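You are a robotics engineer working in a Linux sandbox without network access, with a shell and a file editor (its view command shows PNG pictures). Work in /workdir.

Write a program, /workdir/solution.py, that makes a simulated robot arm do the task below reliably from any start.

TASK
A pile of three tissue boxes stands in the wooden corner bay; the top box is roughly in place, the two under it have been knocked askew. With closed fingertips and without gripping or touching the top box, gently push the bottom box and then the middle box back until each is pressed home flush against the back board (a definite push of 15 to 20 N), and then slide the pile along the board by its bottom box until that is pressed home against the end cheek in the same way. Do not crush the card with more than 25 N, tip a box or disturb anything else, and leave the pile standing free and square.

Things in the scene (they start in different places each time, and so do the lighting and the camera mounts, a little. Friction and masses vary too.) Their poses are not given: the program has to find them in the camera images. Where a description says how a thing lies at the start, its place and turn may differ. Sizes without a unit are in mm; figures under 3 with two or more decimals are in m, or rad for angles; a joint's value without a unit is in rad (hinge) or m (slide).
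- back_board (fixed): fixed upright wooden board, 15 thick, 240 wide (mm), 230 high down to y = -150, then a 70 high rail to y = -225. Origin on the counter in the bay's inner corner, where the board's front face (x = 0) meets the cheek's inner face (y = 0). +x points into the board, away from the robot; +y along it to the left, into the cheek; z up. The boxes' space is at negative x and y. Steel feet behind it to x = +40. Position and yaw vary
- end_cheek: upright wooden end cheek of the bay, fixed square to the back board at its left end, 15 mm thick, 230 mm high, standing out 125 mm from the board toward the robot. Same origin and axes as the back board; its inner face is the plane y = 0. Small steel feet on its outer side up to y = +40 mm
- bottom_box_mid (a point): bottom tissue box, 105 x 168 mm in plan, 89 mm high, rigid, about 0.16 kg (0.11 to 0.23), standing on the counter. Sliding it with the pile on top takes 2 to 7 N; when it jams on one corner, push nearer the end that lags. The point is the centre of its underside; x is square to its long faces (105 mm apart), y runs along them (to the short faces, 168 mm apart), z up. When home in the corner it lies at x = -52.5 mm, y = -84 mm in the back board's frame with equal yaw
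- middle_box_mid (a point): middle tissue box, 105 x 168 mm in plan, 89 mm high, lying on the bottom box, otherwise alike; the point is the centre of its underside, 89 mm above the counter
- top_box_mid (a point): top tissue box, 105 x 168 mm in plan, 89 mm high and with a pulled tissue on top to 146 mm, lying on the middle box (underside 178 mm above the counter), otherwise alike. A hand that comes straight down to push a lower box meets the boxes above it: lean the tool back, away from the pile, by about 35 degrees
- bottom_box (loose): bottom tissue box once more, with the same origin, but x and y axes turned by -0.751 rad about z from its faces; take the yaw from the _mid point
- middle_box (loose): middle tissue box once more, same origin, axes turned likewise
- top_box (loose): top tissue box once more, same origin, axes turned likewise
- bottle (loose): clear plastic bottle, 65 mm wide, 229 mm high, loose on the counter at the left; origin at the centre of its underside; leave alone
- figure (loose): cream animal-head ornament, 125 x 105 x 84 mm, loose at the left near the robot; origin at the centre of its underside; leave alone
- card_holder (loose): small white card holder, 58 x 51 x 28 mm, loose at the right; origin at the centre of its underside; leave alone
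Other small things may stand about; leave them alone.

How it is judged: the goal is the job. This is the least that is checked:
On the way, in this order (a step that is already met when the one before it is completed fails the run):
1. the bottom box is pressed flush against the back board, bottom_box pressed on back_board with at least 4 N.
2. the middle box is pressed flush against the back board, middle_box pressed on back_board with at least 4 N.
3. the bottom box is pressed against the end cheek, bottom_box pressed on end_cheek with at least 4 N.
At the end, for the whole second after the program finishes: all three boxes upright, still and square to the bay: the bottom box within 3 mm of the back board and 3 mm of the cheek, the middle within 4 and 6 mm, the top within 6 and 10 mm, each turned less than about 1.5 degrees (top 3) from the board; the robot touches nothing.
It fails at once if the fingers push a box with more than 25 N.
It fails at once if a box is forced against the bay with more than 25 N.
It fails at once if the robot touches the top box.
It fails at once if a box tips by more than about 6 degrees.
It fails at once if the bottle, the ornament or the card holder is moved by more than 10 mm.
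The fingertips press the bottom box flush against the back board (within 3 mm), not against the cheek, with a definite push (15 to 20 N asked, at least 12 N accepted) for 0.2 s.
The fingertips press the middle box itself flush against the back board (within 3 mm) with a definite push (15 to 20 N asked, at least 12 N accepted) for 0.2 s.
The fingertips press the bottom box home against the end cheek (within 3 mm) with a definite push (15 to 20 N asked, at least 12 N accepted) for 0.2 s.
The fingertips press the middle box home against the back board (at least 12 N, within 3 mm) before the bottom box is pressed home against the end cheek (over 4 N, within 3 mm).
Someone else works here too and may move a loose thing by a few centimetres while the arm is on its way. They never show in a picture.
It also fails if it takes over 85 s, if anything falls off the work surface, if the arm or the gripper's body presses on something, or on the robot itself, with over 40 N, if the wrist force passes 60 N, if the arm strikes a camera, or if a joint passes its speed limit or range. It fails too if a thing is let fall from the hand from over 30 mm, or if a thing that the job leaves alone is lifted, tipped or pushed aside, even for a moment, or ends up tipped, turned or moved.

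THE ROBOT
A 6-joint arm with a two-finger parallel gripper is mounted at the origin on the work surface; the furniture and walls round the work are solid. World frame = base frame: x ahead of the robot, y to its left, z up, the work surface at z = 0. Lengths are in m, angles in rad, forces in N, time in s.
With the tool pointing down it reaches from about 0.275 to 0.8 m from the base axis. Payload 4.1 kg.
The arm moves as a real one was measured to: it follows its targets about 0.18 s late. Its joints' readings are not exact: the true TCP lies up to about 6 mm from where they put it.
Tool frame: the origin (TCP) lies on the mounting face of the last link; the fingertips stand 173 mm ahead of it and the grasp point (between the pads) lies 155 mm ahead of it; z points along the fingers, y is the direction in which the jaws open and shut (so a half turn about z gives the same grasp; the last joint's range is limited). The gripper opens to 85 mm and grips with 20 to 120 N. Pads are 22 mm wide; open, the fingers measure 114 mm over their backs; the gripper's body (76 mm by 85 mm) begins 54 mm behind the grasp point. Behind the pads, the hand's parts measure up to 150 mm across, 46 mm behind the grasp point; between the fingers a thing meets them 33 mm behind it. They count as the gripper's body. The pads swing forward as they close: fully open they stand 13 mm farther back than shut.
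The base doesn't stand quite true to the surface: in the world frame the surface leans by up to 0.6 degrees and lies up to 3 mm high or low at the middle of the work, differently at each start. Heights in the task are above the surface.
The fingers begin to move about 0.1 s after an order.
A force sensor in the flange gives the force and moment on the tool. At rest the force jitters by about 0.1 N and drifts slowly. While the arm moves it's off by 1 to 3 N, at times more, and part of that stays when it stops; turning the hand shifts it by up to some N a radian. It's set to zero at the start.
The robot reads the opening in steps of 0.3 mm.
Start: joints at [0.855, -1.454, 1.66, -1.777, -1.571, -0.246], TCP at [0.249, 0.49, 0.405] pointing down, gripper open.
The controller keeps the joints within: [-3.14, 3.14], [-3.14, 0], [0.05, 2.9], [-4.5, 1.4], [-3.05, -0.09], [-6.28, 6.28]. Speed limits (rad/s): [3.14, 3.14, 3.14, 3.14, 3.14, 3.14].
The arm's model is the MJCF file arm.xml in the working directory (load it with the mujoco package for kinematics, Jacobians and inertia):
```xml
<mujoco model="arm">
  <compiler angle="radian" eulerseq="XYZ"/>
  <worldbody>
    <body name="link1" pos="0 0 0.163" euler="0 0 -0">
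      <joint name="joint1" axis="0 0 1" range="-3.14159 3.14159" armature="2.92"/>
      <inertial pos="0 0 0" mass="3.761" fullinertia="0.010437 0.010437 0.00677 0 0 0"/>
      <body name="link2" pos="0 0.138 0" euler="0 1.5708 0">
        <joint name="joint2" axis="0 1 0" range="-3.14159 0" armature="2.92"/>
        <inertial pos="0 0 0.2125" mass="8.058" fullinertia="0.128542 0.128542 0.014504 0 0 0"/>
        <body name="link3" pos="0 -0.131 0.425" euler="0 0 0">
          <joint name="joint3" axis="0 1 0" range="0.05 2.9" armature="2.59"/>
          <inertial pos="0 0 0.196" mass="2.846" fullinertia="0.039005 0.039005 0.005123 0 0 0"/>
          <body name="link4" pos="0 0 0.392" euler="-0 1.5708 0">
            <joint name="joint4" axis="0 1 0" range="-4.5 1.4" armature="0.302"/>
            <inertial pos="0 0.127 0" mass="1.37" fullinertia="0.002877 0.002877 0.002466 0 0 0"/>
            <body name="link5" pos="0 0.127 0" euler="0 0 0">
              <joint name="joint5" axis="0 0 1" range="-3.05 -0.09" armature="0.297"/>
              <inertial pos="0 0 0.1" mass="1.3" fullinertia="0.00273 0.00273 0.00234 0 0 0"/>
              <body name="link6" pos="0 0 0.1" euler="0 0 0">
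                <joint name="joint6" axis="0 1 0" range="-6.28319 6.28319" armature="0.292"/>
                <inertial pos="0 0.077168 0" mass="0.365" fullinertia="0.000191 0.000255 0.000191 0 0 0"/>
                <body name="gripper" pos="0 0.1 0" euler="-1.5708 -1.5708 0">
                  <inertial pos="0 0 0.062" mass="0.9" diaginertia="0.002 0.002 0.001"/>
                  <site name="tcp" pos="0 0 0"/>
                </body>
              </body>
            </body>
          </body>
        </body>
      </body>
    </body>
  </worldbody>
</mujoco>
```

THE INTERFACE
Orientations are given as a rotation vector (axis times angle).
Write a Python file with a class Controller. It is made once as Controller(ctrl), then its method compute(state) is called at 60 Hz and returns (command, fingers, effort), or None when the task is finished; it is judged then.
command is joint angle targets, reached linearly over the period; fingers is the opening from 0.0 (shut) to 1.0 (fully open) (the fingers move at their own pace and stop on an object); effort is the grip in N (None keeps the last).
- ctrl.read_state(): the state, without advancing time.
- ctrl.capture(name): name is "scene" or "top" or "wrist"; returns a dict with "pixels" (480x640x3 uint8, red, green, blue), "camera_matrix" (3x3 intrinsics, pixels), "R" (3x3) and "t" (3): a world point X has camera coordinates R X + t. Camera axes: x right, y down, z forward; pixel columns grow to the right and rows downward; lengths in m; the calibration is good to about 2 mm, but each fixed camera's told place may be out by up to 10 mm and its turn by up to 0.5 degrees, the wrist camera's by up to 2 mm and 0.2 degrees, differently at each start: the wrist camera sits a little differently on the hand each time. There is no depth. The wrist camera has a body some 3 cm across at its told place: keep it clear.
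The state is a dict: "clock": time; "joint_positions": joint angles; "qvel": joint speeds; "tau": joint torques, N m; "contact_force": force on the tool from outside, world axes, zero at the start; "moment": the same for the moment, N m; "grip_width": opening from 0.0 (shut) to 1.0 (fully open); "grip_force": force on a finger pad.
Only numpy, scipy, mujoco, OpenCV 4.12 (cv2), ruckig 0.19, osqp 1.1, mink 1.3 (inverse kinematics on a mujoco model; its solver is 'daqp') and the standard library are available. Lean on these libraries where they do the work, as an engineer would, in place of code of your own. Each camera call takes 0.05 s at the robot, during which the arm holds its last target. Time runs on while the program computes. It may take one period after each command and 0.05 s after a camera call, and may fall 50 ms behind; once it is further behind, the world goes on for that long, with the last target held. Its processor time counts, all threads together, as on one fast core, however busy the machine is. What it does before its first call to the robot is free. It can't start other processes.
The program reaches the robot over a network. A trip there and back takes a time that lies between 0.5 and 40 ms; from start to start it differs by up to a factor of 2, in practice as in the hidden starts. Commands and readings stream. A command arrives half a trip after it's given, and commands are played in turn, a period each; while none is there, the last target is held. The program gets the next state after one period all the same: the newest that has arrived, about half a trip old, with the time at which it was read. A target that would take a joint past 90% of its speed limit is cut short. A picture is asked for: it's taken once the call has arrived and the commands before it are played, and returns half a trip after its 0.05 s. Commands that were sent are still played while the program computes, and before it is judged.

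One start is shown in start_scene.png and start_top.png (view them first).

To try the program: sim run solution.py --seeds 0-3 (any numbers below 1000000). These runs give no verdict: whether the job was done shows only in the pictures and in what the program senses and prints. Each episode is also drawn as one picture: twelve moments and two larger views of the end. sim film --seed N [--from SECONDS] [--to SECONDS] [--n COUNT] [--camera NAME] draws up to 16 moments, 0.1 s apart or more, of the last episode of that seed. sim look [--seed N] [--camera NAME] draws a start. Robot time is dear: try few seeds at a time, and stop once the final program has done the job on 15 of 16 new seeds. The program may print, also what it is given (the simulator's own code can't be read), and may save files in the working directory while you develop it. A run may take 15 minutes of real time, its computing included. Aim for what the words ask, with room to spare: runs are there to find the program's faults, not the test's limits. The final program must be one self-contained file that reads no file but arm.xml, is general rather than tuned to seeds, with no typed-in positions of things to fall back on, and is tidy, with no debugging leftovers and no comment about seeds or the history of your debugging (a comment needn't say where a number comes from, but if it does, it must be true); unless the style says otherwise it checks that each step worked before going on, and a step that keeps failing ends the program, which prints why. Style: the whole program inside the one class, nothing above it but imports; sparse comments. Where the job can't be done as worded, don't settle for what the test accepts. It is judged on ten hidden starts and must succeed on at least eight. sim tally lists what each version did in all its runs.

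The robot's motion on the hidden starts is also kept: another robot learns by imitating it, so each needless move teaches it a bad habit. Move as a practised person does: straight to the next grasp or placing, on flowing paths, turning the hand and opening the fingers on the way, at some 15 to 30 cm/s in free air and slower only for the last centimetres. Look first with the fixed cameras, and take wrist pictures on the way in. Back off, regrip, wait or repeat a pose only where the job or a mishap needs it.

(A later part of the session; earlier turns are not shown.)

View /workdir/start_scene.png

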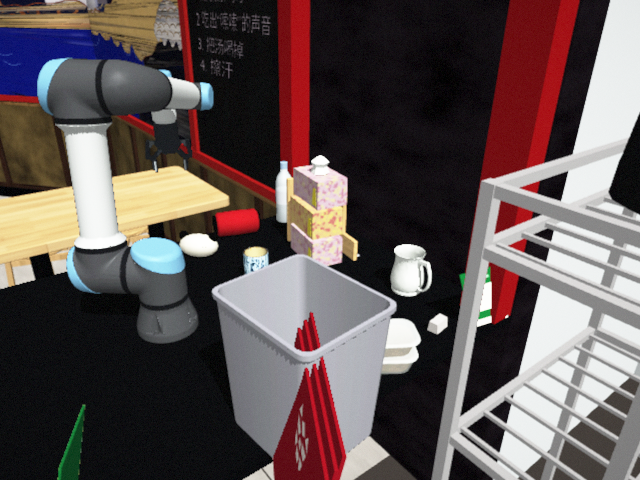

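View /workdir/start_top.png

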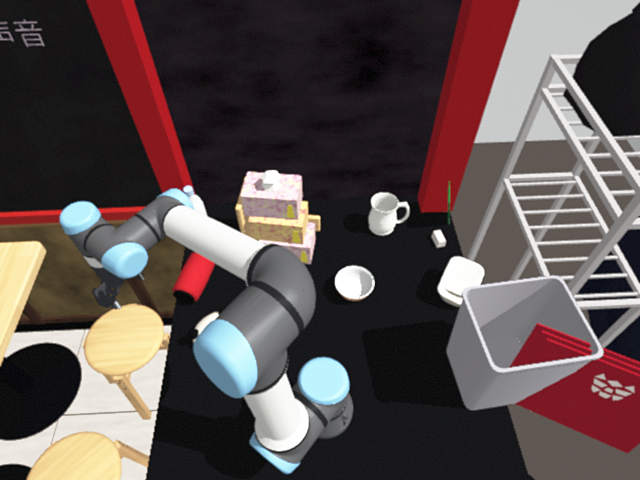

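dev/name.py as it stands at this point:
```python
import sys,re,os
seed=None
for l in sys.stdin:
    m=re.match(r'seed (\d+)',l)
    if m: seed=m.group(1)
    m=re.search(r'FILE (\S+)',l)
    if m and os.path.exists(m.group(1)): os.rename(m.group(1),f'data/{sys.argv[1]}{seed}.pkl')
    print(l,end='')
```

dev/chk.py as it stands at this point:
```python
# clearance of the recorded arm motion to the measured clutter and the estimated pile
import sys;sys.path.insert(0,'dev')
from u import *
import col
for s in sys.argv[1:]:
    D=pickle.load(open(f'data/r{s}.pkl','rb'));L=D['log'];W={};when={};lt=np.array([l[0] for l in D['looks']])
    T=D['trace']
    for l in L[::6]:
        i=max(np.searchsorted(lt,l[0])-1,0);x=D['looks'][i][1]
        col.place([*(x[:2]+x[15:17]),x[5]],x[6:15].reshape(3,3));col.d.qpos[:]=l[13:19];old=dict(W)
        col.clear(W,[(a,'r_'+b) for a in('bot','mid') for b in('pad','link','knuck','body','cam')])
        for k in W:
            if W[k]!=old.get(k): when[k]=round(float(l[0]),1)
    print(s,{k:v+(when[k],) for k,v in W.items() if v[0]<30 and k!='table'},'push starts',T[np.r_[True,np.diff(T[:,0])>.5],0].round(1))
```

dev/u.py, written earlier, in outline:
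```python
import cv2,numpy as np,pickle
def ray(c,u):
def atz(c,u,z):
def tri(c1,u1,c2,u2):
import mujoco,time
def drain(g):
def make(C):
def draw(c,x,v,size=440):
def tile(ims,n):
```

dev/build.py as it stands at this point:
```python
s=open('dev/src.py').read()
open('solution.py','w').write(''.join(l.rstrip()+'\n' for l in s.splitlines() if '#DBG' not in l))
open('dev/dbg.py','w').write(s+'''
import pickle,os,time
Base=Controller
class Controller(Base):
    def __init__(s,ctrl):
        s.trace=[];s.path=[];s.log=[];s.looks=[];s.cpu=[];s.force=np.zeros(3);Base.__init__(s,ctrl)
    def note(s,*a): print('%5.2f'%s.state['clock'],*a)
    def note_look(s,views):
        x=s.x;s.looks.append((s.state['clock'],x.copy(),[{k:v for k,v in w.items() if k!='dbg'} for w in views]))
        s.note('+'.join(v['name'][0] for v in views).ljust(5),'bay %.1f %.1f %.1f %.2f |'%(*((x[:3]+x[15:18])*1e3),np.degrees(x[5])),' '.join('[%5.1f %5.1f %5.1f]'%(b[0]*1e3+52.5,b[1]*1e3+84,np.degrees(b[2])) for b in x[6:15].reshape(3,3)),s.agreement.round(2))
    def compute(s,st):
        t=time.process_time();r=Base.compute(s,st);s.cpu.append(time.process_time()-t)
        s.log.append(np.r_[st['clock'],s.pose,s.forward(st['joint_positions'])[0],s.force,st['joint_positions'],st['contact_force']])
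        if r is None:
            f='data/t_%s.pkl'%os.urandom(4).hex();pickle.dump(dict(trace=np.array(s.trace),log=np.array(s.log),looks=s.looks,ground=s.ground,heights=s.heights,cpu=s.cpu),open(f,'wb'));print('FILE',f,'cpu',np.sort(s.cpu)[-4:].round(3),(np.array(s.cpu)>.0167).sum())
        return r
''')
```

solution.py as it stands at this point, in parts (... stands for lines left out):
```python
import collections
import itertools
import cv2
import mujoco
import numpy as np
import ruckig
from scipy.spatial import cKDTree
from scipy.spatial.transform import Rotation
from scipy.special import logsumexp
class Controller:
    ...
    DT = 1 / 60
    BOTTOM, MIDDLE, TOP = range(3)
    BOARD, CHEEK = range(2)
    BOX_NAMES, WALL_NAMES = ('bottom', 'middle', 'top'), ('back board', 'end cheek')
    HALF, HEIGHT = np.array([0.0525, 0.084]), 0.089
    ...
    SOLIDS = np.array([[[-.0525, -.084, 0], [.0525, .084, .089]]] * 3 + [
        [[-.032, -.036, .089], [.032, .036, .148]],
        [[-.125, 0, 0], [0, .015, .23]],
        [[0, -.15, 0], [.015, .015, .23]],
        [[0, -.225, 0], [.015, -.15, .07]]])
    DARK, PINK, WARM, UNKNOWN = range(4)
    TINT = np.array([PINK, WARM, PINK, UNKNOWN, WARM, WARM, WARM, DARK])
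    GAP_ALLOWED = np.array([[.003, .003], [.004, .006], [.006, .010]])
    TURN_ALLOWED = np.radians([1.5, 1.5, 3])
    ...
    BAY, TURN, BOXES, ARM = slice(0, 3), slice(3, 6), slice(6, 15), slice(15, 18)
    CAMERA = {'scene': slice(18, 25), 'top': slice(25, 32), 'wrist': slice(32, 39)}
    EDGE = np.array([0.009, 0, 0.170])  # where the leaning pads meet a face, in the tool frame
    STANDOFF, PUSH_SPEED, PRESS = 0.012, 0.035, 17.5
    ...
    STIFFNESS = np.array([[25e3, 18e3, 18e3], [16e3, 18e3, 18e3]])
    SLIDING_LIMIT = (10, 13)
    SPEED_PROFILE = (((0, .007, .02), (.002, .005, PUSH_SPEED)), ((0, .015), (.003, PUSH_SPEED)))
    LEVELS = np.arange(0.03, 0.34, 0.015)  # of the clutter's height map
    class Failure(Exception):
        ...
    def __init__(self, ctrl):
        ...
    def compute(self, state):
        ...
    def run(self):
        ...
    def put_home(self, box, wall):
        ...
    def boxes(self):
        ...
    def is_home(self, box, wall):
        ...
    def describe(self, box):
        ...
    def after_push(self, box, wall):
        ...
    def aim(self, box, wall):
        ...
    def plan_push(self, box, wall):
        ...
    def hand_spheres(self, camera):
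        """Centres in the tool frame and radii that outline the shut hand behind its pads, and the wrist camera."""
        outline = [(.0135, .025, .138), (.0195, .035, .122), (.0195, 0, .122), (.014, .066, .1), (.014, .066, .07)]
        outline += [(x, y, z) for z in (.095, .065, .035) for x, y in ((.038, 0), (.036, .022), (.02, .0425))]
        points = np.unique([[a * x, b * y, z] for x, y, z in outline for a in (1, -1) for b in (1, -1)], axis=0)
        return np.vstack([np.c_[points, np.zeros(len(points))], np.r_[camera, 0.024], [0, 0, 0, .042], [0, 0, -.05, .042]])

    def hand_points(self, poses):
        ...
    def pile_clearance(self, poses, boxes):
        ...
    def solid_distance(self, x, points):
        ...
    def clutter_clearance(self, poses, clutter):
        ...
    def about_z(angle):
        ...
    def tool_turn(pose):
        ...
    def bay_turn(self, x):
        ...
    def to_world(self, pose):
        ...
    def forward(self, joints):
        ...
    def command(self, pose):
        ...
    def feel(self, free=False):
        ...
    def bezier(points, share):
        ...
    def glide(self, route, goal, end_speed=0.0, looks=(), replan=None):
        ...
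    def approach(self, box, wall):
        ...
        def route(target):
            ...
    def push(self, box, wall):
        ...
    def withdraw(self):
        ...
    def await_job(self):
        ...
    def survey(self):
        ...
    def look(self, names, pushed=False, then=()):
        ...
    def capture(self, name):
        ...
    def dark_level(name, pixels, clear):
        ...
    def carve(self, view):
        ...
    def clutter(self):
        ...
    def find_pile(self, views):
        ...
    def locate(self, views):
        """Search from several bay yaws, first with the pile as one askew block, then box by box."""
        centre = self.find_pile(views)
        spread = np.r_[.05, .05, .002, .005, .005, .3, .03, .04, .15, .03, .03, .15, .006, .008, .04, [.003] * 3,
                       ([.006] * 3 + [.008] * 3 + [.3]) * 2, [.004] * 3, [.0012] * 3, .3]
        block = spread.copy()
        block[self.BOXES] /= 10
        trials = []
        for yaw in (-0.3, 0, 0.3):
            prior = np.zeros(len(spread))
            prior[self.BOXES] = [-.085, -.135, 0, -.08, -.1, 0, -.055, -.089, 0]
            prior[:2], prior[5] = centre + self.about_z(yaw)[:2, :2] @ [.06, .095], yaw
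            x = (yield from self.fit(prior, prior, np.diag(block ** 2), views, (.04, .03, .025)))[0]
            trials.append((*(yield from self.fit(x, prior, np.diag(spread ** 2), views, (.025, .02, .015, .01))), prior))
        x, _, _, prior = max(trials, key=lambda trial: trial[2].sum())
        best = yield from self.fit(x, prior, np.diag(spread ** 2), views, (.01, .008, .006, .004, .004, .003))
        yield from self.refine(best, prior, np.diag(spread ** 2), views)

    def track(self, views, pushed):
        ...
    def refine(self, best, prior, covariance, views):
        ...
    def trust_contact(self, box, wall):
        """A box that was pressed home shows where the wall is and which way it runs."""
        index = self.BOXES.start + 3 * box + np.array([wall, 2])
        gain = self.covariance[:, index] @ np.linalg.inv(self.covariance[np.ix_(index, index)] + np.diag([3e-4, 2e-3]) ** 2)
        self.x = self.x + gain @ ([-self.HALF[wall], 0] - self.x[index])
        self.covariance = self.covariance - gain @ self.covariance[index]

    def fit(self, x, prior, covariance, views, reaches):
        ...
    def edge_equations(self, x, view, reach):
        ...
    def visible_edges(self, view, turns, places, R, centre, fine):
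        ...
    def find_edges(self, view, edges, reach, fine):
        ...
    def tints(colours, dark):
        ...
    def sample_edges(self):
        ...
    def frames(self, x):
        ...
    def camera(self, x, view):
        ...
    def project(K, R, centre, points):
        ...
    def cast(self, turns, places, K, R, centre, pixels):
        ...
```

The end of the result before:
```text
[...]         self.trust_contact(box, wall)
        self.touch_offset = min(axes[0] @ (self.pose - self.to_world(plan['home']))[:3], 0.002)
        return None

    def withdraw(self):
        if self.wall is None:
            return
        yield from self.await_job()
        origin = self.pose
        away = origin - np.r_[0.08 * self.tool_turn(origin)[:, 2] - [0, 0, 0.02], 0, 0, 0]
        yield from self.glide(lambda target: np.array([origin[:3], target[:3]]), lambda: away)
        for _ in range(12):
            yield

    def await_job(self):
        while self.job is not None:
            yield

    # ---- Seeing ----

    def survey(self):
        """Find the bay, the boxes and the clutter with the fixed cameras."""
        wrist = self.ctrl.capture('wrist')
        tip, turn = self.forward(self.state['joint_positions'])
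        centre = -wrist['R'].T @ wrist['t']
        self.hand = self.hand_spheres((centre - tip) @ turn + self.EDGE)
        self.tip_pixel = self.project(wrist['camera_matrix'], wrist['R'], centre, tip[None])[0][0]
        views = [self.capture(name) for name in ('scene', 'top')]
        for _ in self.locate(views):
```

```bash
cd /workdir; python - <<'E'
s=open('dev/src.py').read()
s=s.replace("""        return np.vstack([np.c_[points, np.zeros(len(points))], np.r_[camera, 0.024], [0, 0, 0, .042], [0, 0, -.05, .042]])
""","""        flange = [[0, 0, 0, .042], [0, 0, -.05, .042]]
        return np.vstack([np.c_[points, np.zeros(len(points))], np.r_[camera, 0.024], flange])
""")
s=s.replace("""        gain = self.covariance[:, index] @ np.linalg.inv(self.covariance[np.ix_(index, index)] + np.diag([3e-4, 2e-3]) ** 2)
""","""        spread = self.covariance[np.ix_(index, index)] + np.diag([3e-4, 2e-3]) ** 2
        gain = self.covariance[:, index] @ np.linalg.inv(spread)
""")
s=s.replace("""            prior[self.BOXES] = [-.085""","""            # The search starts from a pile whose two lower boxes stick out.
            prior[self.BOXES] = [-.085""")
open('dev/src.py','w').write(s)
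E
python dev/build.py; sim run solution.py --seeds 1000-1007
```

```text
seed 1000: ran (29.04 s)
  peaks (forces smoothed over 0.04 s; joint_speed as a share of its limit): {'wrist_N': 17.16, 'joint_speed': 0.61}
  printed:
    Pressed the bottom box on the back board with 16.5 N.
    Pressed the middle box on the back board with 16.4 N.
    Pressed the bottom box on the end cheek with 16.9 N.
    Done: bottom box 0.2 mm off the board, 0.6 mm off the cheek, turned 0.2 degrees; middle box 0.4 mm off the board, 0.5 mm off the cheek, turned -0.0 degrees; top box 1.8 mm off the board, 0.2 mm off the cheek, turned -0.3 degrees
seed 1001: ran (30.03 s)
  peaks (forces smoothed over 0.04 s; joint_speed as a share of its limit): {'wrist_N': 17.13, 'joint_speed': 0.53}
  printed:
    Pressed the bottom box on the back board with 16.6 N.
    Pressed the middle box on the back board with 16.6 N.
    Pressed the bottom box on the end cheek with 16.7 N.
    Done: bottom box 0.2 mm off the board, 0.5 mm off the cheek, turned 0.1 degrees; middle box 0.4 mm off the board, 0.4 mm off the cheek, turned -0.1 degrees; top box 0.7 mm off the board, 0.2 mm off the cheek, turned 0.2 degrees
seed 1002: ran (29.3 s)
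  peaks (forces smoothed over 0.04 s; joint_speed as a share of its limit): {'wrist_N': 17.53, 'joint_speed': 0.5}
  printed:
    Pressed the bottom box on the back board with 16.5 N.
    Pressed the middle box on the back board with 16.5 N.
    Pressed the bottom box on the end cheek with 16.6 N.
    Done: bottom box 1.9 mm off the board, 2.9 mm off the cheek, turned -1.2 degrees; middle box 0.9 mm off the board, 2.8 mm off the cheek, turned -0.4 degrees; top box 0.7 mm off the board, 1.1 mm off the cheek, turned -0.2 degrees
seed 1003: ran (28.7 s)
  peaks (forces smoothed over 0.04 s; joint_speed as a share of its limit): {'wrist_N': 17.41, 'joint_speed': 0.56}
  printed:
    Pressed the bottom box on the back board with 16.4 N.
    Pressed the middle box on the back board with 16.4 N.
    Pressed the bottom box on the end cheek with 16.8 N.
    Done: bottom box 0.2 mm off the board, 0.7 mm off the cheek, turned 0.1 degrees; middle box 0.9 mm off the board, 0.5 mm off the cheek, turned -0.2 degrees; top box 2.8 mm off the board, 0.3 mm off the cheek, turned -0.1 degrees
seed 1004: ran (29.43 s)
  peaks (forces smoothed over 0.04 s; joint_speed as a share of its limit): {'wrist_N': 17.2, 'joint_speed': 0.56}
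  printed:
    Pressed the bottom box on the back board with 16.4 N.
    Pressed the middle box on the back board with 16.6 N.
    Pressed the bottom box on the end cheek with 17.1 N.
    Done: bottom box 0.2 mm off the board, 0.4 mm off the cheek, turned -0.1 degrees; middle box 0.2 mm off the board, 0.7 mm off the cheek, turned -0.2 degrees; top box 1.3 mm off the board, 0.3 mm off the cheek, turned -0.3 degrees
seed 1005: ran (28.1 s)
  peaks (forces smoothed over 0.04 s; joint_speed as a share of its limit): {'wrist_N': 17.54, 'joint_speed': 0.57}
  printed:
    Pressed the bottom box on the back board with 16.3 N.
    Pressed the middle box on the back board with 16.2 N.
    Pressed the bottom box on the end cheek with 16.6 N.
    Done: bottom box 0.2 mm off the board, 0.3 mm off the cheek, turned 0.0 degrees; middle box 0.5 mm off the board, 0.5 mm off the cheek, turned -0.2 degrees; top box 1.4 mm off the board, 0.3 mm off the cheek, turned -0.2 degrees
seed 1006: ran (28.25 s)
  peaks (forces smoothed over 0.04 s; joint_speed as a share of its limit): {'wrist_N': 17.21, 'joint_speed': 0.6}
  printed:
    Pressed the bottom box on the back board with 16.7 N.
    Pressed the middle box on the back board with 16.4 N.
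    Pressed the bottom box on the end cheek with 16.5 N.
    Done: bottom box 0.4 mm off the board, 0.6 mm off the cheek, turned 0.1 degrees; middle box 1.3 mm off the board, 0.5 mm off the cheek, turned 0.2 degrees; top box 0.9 mm off the board, 0.4 mm off the cheek, turned 0.4 degrees
seed 1007: ran (27.95 s)
  peaks (forces smoothed over 0.04 s; joint_speed as a share of its limit): {'wrist_N': 17.13, 'joint_speed': 0.58}
  printed:
    Pressed the bottom box on the back board with 16.5 N.
    Pressed the middle box on the back board with 16.4 N.
    Pressed the bottom box on the end cheek with 16.7 N.
    Done: bottom box 0.3 mm off the board, 0.6 mm off the cheek, turned 0.1 degrees; middle box 0.8 mm off the board, 0.5 mm off the cheek, turned 0.1 degrees; top box 0.6 mm off the board, 0.0 mm off the cheek, turned 0.1 degrees
seed 1000 drawn, picture: /workdir/pics/film_39_1000.png
seed 1001 drawn, picture: /workdir/pics/film_39_1001.png
seed 1002 drawn, picture: /workdir/pics/film_39_1002.png
seed 1003 drawn, picture: /workdir/pics/film_39_1003.png
seed 1004 drawn, picture: /workdir/pics/film_39_1004.png
seed 1005 drawn, picture: /workdir/pics/film_39_1005.png
seed 1006 drawn, picture: /workdir/pics/film_39_1006.png
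seed 1007 drawn, picture: /workdir/pics/film_39_1007.png
8 run
```

View /workdir/pics/film_39_1002.png

```bash
cd /workdir; sim run dev/dbg.py --seeds 1002 | python dev/name.py r; python dev/chk.py 1002; python - <<'E'
import sys;sys.path.insert(0,'dev')
from u import *
from dbg import Controller
c=make(Controller);D=pickle.load(open('data/r1002.pkl','rb'))
cv2.imwrite('m.png',tile([draw(c,x,v,620) for t,x,V in D['looks'][-3:] for v in V],3))
E
```

View /workdir/m.png

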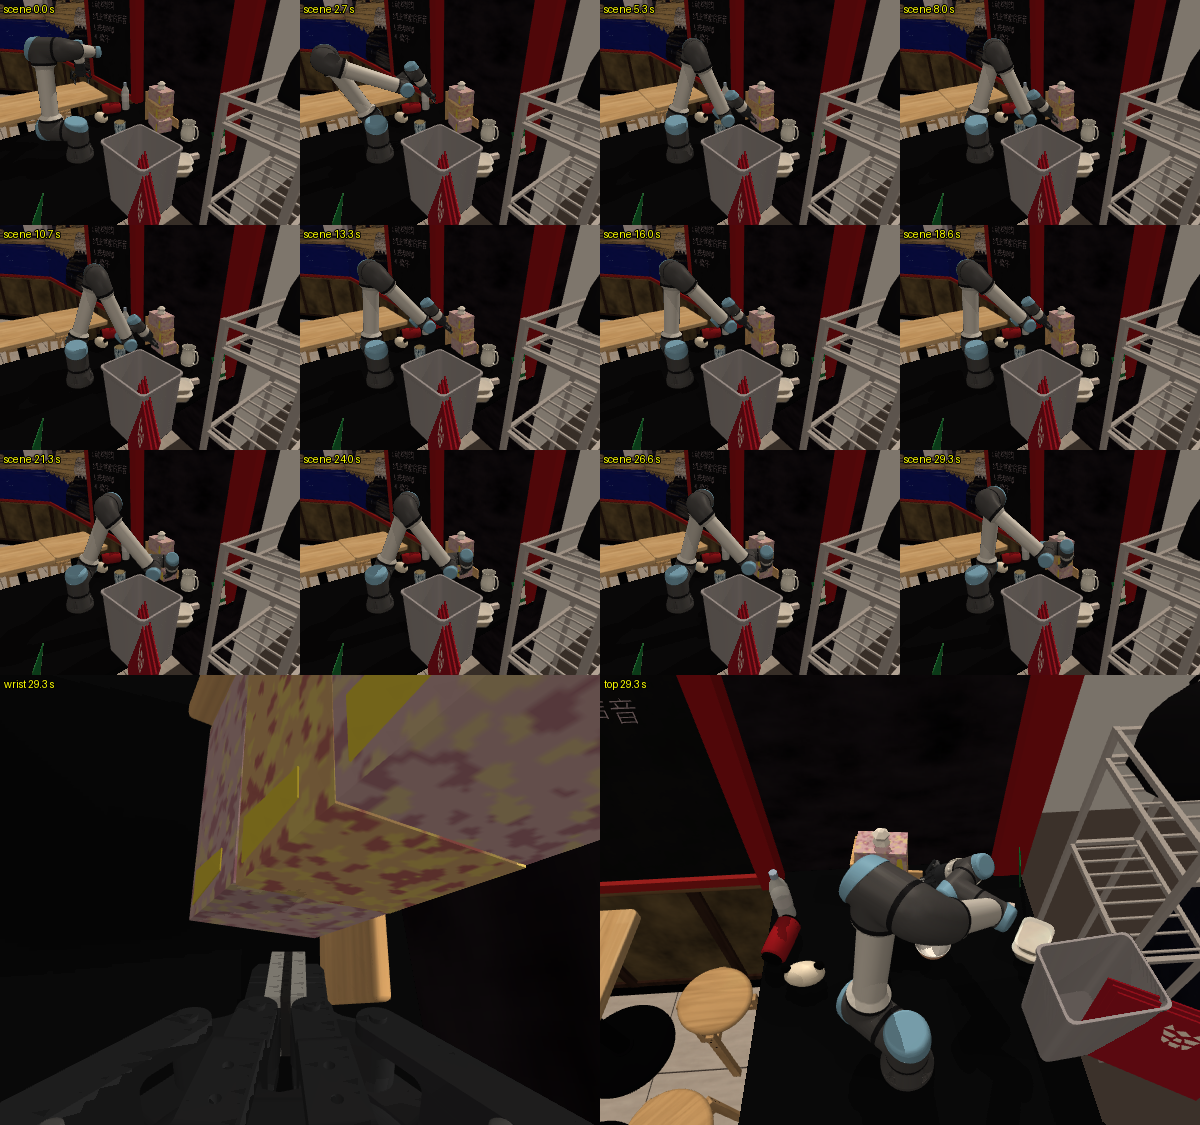

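```text
seed 1002: ran (29.6 s, 0.05 s of it while the program computed)
  peaks (forces smoothed over 0.04 s; joint_speed as a share of its limit): {'wrist_N': 17.38, 'joint_speed': 0.5}
  printed:
     0.00 s+t   bay 684.4 118.0 0.2 -7.38 | [-37.9 -54.9  -7.6] [-24.6 -18.2  -2.1] [ -1.3  -1.9   0.3] [0.83 0.69 0.81 0.83]
     0.33 plan 0 0 off -18 z 50 roll 0 lean 38 38 drift 0.00 clear [  13. 1000.   11. 1000.]
     2.48 w     bay 691.9 110.6 4.2 -7.55 | [-38.0 -55.3  -8.1] [-24.6 -17.7  -2.5] [ -1.1  -2.0   0.1] [0.65 0.41 0.7  0.09]
     2.54 plan 0 0 off -18 z 50 roll 0 lean 30 38 drift 0.00 clear [ 8. 22. 11.  5.]
     3.46 w+s   bay 693.0 109.8 1.5 -7.63 | [-37.8 -54.8  -7.9] [-24.8 -17.8  -2.7] [ -1.4  -2.0   0.3] [0.78 0.78 0.83 0.81]
     3.51 plan 0 0 off -18 z 50 roll 0 lean 30 38 drift 0.00 clear [ 9. 22. 11.  5.]
    10.91 pressed 0 0 time 7.0 over 0.7 dist 51.9 peak 17.4 [-16.3  -2.1   3.2] [52.6 -0.   0.6]
    11.29 s+w   bay 693.4 110.8 0.7 -7.57 | [ -0.4 -47.4   0.2] [ -2.0 -12.3   1.9] [ -0.2  -0.2   0.1] [0.89 0.71 0.76 0.78]
    11.31 beyond 0.3
    Pressed the bottom box on the back board with 16.3 N.
    11.36 plan 1 0 off 22 z 50 roll 0 lean 38 38 drift 0.00 clear [15. 30. 16. 30.]
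    12.50 w     bay 692.7 111.0 1.7 -7.51 | [ -0.2 -46.2   0.1] [ -2.0 -11.3   2.4] [  0.9   0.2  -0.0] [0.76 0.74 0.68 0.77]
    12.55 plan 1 0 off 24 z 50 roll 0 lean 38 38 drift 0.00 clear [15. 30. 16. 30.]
    17.98 pressed 1 0 time 5.2 over 0.5 dist 15.4 peak 17.1 [-16.5  -0.    3.6] [15.9  0.   0.7]
    18.37 s+w   bay 693.0 110.5 1.2 -7.51 | [ -0.2 -46.7   0.2] [  0.1 -13.2   0.4] [  0.6  -1.1   0.0] [0.89 0.7  0.81 0.88]
    18.38 beyond 0.9
    Pressed the middle box on the back board with 16.5 N.
    18.47 plan 0 1 off -14 z 55 roll -30 lean 34 34 drift 0.01 clear [14. 25. 14. 30.]
    20.82 w     bay 694.6 108.9 1.1 -7.47 | [ -0.0 -46.5   0.2] [ -0.2 -13.6   0.1] [  0.3  -0.7  -0.1] [0.81 0.74 0.79 0.53]
    20.90 plan 0 1 off -14 z 55 roll -30 lean 34 34 drift 0.01 clear [14. 24. 14. 30.]
    25.78 pressed 0 1 time 4.3 over 0.8 dist 59.3 peak 17.2 [-16.9  -2.6   0.3] [60.1 -0.2  0. ]
    26.17 s+w   bay 695.2 109.4 1.4 -7.48 | [ -0.3   0.4  -0.2] [ -0.3   0.7  -0.1] [ -0.2  -0.2   0.1] [0.89 0.78 0.78 0.79]
    26.18 beyond 1.1
    Pressed the bottom box on the end cheek with 16.9 N.
    28.23 s+t+w bay 695.3 109.6 2.3 -7.52 | [ -1.9  -2.9  -1.2] [ -1.0  -3.0  -0.4] [ -0.7  -0.8  -0.2] [0.85 0.76 0.64 0.77]
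    Done: bottom box 1.9 mm off the board, 2.9 mm off the cheek, turned -1.2 degrees; middle box 1.0 mm off the board, 3.0 mm off the cheek, turned -0.4 degrees; top box 0.7 mm off the board, 0.8 mm off the cheek, turned -0.2 degrees
    FILE data/t_5e3a4f4f.pkl cpu [0.026 0.028 0.045 0.511] 8
seed 1002 drawn, picture: /workdir/pics/film_40_1002.png
1 run
1002 {'mug': (20, 'knuck', 21.4), 'can': (28, 'w2', 5.4), 'cheek': (18, 'knuck', 16.2), 'top': (11, 'cam', 9.3)} push starts [ 4.  12.8 21.4]
```

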